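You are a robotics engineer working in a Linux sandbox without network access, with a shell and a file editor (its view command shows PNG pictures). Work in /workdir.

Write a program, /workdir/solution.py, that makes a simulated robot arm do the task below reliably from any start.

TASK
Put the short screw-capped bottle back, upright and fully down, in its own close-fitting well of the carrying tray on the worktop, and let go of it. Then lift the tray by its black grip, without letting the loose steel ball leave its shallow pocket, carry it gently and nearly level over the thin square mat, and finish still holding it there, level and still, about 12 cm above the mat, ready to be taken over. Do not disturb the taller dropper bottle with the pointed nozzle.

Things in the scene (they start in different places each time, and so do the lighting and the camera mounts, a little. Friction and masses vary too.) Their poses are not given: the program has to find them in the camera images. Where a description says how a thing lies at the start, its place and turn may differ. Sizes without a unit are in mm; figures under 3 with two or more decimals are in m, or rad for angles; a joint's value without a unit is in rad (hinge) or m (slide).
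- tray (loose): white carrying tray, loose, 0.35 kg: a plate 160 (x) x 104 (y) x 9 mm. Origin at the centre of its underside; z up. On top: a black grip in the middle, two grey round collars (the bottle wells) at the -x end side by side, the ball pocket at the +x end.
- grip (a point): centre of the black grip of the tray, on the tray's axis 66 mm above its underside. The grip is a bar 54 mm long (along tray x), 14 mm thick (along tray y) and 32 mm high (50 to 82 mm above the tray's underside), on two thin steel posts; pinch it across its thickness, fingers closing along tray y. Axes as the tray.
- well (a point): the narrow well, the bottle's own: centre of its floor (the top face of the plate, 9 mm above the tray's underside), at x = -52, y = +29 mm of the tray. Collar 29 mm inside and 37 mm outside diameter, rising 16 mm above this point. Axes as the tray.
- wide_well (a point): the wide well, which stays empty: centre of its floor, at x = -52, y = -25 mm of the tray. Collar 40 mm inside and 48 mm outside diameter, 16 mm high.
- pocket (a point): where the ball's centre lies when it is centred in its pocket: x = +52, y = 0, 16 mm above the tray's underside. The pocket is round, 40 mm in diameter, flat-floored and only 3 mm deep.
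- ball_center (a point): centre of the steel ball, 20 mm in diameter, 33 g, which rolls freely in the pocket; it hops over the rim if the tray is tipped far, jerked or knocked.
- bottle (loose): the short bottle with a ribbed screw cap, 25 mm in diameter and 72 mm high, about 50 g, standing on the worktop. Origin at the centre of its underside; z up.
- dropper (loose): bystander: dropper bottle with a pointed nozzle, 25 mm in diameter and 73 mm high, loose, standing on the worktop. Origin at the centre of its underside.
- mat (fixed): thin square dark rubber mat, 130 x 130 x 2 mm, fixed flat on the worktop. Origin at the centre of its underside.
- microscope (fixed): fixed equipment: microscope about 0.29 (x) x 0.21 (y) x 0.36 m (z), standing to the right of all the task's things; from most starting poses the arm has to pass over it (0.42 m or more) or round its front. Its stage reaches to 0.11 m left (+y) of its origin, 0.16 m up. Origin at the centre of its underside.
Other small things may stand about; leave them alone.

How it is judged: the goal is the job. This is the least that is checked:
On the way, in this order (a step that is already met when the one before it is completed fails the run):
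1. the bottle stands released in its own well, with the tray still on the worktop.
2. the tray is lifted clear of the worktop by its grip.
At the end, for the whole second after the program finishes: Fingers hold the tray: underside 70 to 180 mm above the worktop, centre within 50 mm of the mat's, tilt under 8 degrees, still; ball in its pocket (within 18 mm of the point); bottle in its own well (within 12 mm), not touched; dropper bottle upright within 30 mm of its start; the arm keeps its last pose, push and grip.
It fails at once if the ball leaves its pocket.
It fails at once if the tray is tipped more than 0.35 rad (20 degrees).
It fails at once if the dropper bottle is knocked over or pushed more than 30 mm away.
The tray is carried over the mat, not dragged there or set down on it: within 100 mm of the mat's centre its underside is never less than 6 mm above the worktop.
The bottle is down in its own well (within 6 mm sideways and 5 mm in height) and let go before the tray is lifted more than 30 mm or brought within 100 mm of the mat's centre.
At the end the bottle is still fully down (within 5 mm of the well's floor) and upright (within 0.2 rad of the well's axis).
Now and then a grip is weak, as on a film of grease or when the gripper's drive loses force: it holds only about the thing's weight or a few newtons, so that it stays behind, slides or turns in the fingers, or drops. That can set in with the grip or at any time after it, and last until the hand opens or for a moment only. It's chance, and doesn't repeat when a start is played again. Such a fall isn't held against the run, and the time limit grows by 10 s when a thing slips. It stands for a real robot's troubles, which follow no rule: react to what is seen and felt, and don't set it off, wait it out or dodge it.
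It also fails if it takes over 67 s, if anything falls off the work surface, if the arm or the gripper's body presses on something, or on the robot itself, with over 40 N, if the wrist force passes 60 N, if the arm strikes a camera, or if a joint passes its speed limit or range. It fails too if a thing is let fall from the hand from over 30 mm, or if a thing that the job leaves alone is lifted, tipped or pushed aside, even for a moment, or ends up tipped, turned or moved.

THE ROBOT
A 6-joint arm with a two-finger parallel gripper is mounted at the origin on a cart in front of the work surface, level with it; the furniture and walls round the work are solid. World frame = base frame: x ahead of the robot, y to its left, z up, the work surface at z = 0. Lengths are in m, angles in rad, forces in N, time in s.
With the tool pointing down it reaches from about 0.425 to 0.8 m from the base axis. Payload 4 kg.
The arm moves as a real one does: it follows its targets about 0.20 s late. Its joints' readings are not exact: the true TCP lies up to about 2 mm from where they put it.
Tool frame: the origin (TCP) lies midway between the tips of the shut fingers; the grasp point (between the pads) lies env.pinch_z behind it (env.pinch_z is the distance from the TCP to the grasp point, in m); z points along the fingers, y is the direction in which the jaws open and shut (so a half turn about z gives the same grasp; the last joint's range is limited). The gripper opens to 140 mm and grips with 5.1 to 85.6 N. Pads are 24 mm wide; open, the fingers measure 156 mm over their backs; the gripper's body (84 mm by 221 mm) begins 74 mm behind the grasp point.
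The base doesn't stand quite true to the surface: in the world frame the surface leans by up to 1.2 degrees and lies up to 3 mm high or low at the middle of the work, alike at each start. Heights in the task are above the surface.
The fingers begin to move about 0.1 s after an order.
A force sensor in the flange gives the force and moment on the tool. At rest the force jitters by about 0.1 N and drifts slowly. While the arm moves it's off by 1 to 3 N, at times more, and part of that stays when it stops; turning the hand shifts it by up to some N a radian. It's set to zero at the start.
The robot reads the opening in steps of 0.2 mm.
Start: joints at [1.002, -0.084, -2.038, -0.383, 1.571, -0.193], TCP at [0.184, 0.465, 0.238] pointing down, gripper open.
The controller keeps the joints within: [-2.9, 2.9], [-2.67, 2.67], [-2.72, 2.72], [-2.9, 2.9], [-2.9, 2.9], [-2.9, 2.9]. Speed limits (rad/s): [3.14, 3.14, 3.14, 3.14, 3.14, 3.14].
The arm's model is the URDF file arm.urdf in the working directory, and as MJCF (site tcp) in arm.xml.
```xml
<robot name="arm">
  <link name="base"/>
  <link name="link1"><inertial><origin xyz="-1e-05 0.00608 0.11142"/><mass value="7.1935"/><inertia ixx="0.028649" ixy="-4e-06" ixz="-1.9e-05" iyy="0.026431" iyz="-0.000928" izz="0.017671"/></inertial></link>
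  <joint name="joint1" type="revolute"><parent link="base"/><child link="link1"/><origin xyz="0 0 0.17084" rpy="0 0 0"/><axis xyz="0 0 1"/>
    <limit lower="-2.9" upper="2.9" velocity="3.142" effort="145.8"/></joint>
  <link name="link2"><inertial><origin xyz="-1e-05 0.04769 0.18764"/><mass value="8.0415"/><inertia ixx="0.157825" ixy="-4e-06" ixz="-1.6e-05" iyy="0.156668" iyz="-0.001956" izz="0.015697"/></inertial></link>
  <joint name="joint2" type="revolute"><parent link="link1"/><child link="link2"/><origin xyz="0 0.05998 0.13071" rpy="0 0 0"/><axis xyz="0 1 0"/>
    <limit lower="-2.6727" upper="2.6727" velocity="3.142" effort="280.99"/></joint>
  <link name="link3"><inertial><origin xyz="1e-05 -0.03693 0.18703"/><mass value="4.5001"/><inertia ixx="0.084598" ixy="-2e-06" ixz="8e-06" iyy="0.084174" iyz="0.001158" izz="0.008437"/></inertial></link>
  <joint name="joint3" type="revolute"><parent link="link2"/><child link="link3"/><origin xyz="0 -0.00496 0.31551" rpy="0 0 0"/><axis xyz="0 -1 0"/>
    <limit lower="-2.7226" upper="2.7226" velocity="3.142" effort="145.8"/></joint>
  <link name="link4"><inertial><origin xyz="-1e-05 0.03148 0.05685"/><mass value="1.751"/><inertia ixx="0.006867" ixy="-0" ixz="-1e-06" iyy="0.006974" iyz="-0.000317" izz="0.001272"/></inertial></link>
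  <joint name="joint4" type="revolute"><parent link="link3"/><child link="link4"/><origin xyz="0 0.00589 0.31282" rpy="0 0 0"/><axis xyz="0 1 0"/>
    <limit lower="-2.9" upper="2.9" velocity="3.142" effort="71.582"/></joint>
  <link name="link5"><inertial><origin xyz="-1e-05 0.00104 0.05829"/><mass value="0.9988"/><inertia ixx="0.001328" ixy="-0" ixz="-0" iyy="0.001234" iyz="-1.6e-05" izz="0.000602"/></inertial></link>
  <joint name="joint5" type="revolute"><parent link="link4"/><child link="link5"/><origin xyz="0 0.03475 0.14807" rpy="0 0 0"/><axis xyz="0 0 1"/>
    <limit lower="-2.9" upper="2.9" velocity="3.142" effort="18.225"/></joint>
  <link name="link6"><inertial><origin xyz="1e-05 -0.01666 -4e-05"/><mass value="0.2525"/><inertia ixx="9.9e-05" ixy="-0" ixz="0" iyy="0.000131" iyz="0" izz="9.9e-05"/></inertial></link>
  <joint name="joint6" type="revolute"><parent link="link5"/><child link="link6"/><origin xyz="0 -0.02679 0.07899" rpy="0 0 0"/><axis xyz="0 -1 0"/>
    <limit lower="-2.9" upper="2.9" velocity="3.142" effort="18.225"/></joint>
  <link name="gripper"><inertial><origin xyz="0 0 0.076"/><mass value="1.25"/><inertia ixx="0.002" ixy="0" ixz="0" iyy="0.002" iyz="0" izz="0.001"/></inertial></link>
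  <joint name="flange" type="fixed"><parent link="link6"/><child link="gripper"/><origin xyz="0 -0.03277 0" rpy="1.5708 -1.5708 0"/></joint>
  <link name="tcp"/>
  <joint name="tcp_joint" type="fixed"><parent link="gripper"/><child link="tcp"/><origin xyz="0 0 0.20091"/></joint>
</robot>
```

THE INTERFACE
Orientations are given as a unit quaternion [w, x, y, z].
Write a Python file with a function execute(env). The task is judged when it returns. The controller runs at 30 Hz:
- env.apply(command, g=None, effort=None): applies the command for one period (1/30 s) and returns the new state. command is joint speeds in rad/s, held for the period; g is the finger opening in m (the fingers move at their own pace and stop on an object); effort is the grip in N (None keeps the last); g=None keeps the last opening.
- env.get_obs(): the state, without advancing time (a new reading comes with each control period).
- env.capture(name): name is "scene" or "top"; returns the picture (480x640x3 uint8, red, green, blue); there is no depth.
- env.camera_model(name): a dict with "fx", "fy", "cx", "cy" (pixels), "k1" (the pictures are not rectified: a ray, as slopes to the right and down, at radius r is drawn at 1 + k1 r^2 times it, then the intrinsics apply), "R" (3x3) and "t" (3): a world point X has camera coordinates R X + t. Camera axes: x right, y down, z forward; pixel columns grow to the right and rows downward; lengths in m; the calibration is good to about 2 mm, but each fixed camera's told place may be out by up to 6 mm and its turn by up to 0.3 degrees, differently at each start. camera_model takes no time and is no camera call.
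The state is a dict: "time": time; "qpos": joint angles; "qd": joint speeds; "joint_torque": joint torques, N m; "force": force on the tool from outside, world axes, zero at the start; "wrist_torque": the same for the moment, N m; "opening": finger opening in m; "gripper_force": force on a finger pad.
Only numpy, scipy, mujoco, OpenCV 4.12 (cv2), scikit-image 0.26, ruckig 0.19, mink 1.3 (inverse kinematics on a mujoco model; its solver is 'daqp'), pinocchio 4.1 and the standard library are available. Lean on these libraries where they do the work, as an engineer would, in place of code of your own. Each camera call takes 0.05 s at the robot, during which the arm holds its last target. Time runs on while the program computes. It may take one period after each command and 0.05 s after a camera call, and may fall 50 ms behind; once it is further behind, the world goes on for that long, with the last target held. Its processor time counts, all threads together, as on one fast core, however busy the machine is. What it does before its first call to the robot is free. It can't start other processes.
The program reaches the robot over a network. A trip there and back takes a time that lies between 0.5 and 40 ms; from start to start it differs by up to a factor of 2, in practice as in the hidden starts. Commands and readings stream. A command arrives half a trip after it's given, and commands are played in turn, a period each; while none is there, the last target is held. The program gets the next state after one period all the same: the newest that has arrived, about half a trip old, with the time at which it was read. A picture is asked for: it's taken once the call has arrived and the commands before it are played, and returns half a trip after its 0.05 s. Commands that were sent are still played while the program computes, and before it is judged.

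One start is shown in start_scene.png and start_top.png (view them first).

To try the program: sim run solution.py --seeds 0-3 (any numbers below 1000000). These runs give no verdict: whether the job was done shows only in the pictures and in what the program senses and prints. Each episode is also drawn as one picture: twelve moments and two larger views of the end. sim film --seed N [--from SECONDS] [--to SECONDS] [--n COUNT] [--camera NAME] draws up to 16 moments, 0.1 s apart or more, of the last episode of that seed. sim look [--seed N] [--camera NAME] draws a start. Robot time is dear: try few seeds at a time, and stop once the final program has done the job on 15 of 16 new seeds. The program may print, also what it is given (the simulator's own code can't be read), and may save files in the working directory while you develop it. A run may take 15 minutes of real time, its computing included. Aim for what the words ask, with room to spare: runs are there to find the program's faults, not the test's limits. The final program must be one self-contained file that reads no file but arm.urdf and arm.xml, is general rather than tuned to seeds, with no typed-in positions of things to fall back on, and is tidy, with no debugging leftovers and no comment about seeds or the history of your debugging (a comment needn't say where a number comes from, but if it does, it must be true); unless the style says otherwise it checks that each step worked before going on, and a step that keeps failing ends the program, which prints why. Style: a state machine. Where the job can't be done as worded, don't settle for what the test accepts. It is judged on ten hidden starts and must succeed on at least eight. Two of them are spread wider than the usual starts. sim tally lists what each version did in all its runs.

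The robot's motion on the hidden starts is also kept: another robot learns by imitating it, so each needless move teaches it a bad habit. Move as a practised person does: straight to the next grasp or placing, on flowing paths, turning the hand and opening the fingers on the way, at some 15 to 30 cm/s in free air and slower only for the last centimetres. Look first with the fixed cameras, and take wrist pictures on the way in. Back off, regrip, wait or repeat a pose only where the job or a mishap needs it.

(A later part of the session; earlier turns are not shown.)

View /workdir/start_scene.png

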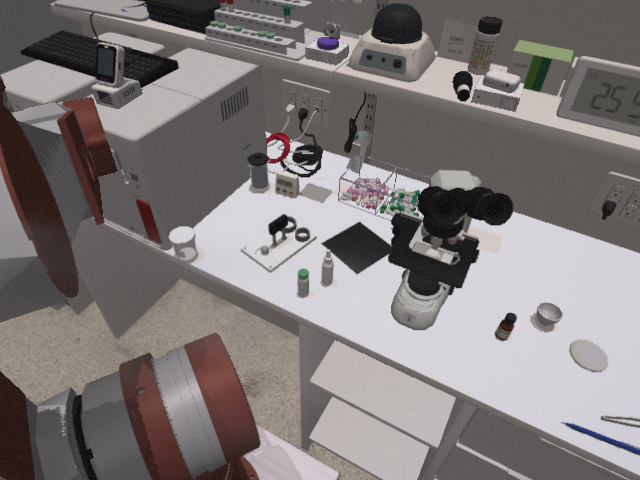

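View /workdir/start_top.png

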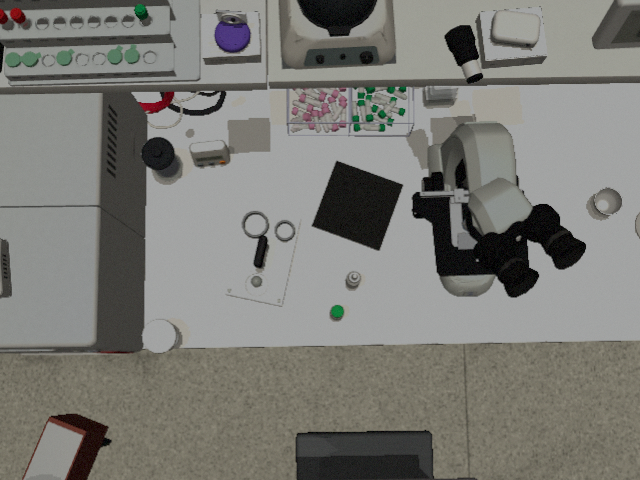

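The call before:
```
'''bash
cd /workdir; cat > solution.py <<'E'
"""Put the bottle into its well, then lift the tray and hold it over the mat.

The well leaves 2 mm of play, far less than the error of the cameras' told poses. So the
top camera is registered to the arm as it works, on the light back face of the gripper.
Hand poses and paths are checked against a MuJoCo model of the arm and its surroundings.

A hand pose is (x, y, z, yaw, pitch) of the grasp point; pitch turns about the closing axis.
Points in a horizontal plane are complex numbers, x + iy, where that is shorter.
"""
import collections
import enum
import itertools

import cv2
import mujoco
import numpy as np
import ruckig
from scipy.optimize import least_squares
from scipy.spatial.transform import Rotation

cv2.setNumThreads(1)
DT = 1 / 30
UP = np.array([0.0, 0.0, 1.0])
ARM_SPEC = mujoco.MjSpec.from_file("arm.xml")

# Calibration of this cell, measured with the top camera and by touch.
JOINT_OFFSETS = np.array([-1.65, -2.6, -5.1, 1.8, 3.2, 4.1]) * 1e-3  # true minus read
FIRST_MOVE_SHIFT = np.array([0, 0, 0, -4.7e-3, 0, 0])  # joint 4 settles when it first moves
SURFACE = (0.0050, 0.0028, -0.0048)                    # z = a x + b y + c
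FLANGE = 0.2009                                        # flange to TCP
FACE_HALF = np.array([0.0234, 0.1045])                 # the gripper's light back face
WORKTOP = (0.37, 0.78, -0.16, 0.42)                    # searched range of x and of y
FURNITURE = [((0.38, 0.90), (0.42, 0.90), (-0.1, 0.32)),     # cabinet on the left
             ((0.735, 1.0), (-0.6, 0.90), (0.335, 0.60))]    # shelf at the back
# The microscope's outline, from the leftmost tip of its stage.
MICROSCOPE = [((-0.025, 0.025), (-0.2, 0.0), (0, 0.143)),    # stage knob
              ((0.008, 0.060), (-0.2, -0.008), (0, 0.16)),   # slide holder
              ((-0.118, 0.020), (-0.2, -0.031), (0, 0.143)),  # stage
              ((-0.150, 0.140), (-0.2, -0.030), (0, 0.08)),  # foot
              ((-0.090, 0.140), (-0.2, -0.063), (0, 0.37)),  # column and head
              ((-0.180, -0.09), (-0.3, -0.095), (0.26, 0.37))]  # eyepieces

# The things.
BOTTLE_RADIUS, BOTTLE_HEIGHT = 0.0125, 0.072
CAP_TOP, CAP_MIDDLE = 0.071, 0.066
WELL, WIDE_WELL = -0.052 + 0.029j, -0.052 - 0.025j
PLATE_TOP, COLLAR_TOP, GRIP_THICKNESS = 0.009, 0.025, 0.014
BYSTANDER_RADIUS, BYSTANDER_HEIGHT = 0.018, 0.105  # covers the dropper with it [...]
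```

```text
0 cpu [145, 25, 0, 10, 5, 10, 0, 33] T 11.0 v 1.4 pick [2.23 0.  ] place [2.23 0.  ] grip [0.061 2.491] gap 0.036 end 0.030 0.20 clr [14, 14, 11, 14] top [110, 107, 182] (0.605-0.044j)
1 cpu [149, 27, 0, 9, 5, 10, 0, 17] T 11.5 v 1.2 pick [-1.55  0.  ] place [-1.55  0.  ] grip [ 0.06  -1.551] gap 0.036 end 0.000 0.00 clr [14, 14, 10, 6] top [109, 107, 182] (0.607-0.04j)
2 cpu [147, 26, 0, 15, 5, 11, 0, 15] T 11.9 v 1.8 pick [2.26 0.  ] place [2.26 0.  ] grip [0.061 3.05 ] gap 0.036 end 0.010 -0.20 clr [14, 14, 10, 12] top [109, 107, 183] (0.61-0.044j)
3 cpu [150, 27, 0, 68, 5, 11, 0, 14] T 11.7 v 1.1 pick [1.26 0.  ] place [0.73 0.  ] grip [0.06  0.996] gap 0.036 end 0.000 0.40 clr [14, 10, 13, 13] top [187, 129, 183] (0.611-0.046j)
4 cpu [156, 26, 0, 9, 5, 10, 0, 12] T 10.6 v 1.6 pick [2.51 0.  ] place [2.51 0.  ] grip [0.061 2.773] gap 0.036 end 0.000 0.00 clr [14, 14, 10, 14] top [110, 107, 182] (0.603-0.043j)
FAIL there is no room for the hand at the bottle or at the well
6 cpu [140, 29, 0, 13, 5, 10, 0, 13] T 11.3 v 1.1 pick [-0.28  0.  ] place [-0.28  0.  ] grip [ 0.061 -0.017] gap 0.036 end 0.000 0.00 clr [14, 12, 11, 8] top [132, 107, 182] (0.611-0.046j)
7 cpu [140, 26, 0, 8, 5, 15, 1, 16] T 12.0 v 1.6 pick [-0.21  0.  ] place [-0.21  0.  ] grip [0.06  0.836] gap 0.052 end 0.000 0.00 clr [14, 14, 8, 14] top [109, 106, 183] (0.61-0.041j)
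8 cpu [140, 27, 0, 11, 5, 11, 0, 14] T 11.8 v 1.2 pick [1.98 0.  ] place [1.98 0.  ] grip [0.061 2.246] gap 0.036 end 0.000 0.00 clr [14, 14, 11, 14] top [110, 107, 182] (0.609-0.044j)
9 cpu [148, 41, 0, 9, 5, 21, 1, 15] T 13.1 v 1.8 pick [2.34 0.  ] place [2.34 0.  ] grip [0.074 0.773] gap 0.084 end 0.000 0.00 clr [13, 14, 8, 14] top [109, 106, 197] (0.606-0.046j)
10 cpu [159, 25, 0, 8, 5, 11, 0, 14] T 10.9 v 0.8 pick [0.61 0.  ] place [0.61 0.  ] grip [0.061 0.868] gap 0.036 end 0.000 0.00 clr [14, 14, 10, 14] top [110, 107, 182] (0.607-0.043j)
11 cpu [140, 27, 0, 23, 5, 10, 0, 14] T 11.6 v 1.3 pick [0.08 0.  ] place [-0.96  0.  ] grip [ 0.061 -0.701] gap 0.036 end 0.000 0.00 clr [14, 14, 11, 14] top [110, 107, 182] (0.609-0.044j)
FAIL there is no clear way to the mat
FAIL there is no clear way to the mat
14 cpu [166, 29, 0, 63, 5, 11, 0, 43] T 11.9 v 1.2 pick [-0.06  0.  ] place [0.46 0.  ] grip [0.061 0.463] gap 0.044 end 0.030 0.40 clr [14, 6, 11, 10] top [162, 107, 183] (0.612-0.043j)
15 cpu [150, 26, 0, 14, 5, 15, 0, 12] T 11.6 v 1.8 pick [1.83 0.  ] place [1.83 0.  ] grip [0.061 2.882] gap 0.036 end 0.000 0.00 clr [14, 14, 11, 11] top [110, 107, 182] (0.61-0.043j)
16 cpu [182, 26, 0, 9, 5, 10, 0, 17] T 11.2 v 1.0 pick [-0.35  0.  ] place [-0.35  0.  ] grip [ 0.061 -0.086] gap 0.036 end 0.010 0.00 clr [14, 14, 10, 12] top [109, 107, 183] (0.608-0.046j)
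17 cpu [146, 28, 0, 14, 5, 14, 0, 12] T 12.0 v 1.8 pick [-0.51  0.  ] place [-0.77  0.  ] grip [0.061 0.278] gap 0.036 end 0.000 0.00 clr [14, 14, 10, 14] top [131, 107, 183] (0.607-0.043j)
18 cpu [165, 26, 0, 8, 5, 11, 0, 14] T 10.6 v 0.8 pick [0.66 0.  ] place [0.66 0.  ] grip [0.061 0.923] gap 0.036 end 0.000 0.40 clr [14, 14, 10, 14] top [109, 107, 183] (0.605-0.04j)
19 cpu [160, 24, 0, 8, 5, 10, 0, 12] T 10.0 v 1.5 pick [2.18 0.  ] place [2.18 0.  ] grip [0.06  2.439] gap 0.036 end 0.000 0.00 clr [14, 14, 10, 12] top [109, 107, 183] (0.608-0.041j)
FAIL there is no clear way to the mat
21 cpu [165, 26, 0, 8, 5, 9, 0, 15] T 10.8 v 0.8 pick [1.02 0.  ] place [1.02 0.  ] grip [0.061 1.284] gap 0.036 end 0.010 0.20 clr [14, 14, 10, 14] top [109, 107, 182] (0.608-0.047j)
FAIL there is no clear way to the mat
23 cpu [152, 26, 0, 10, 5, 10, 0, 19] T 11.0 v 1.5 pick [2.42 0.  ] place [2.42 0.  ] grip [0.061 2.684] gap 0.036 end 0.020 0.00 clr [14, 14, 11, 14] top [110, 107, 182] (0.606-0.044j)
24 cpu [160, 28, 0, 17, 5, 11, 0, 13] T 11.1 v 1.3 pick [1.61 0.  ] place [1.61 0.  ] grip [0.06  1.875] gap 0.036 end 0.000 0.00 clr [14, 14, 10, 14] top [161, 107, 183] (0.605-0.04j)
FAIL there is no clear way to the mat
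FAIL there is no clear way to the well
27 cpu [158, 25, 0, 9, 5, 13, 1, 66] T 11.5 v 1.3 pick [-0.13  0.  ] place [-0.39  0.  ] grip [0.075 0.129] gap 0.060 end 0.000 0.20 clr [14, 14, 8, 4] top [109, 107, 197] (0.61-0.044j)
28 cpu [164, 29, 0, 10, 5, 10, 0, 15] T 11.9 v 0.7 pick [-1.08  0.  ] place [-1.08  0.  ] grip [ 0.061 -0.817] gap 0.036 end 0.000 0.40 clr [14, 14, 10, 14] top [109, 107, 183] (0.611-0.041j)
29 cpu [150, 26, 0, 9, 5, 28, 2, 12] T 13.6 v 1.7 pick [2.23 0.  ] place [2.23 0.  ] grip [0.061 0.139] gap 0.108 end 0.000 0.00 clr [14, 14, 9, 9] top [110, 130, 183] (0.61-0.04j)
30 cpu [147, 26, 0, 24, 5, 10, 0, 14] T 12.0 v 1.3 pick [0.13 0.  ] place [0.91 0.  ] grip [0.061 1.177] gap 0.036 end 0.000 0.40 clr [14, 14, 11, 12] top [187, 107, 182] (0.607-0.041j)
FAIL there is no clear way to the well
```

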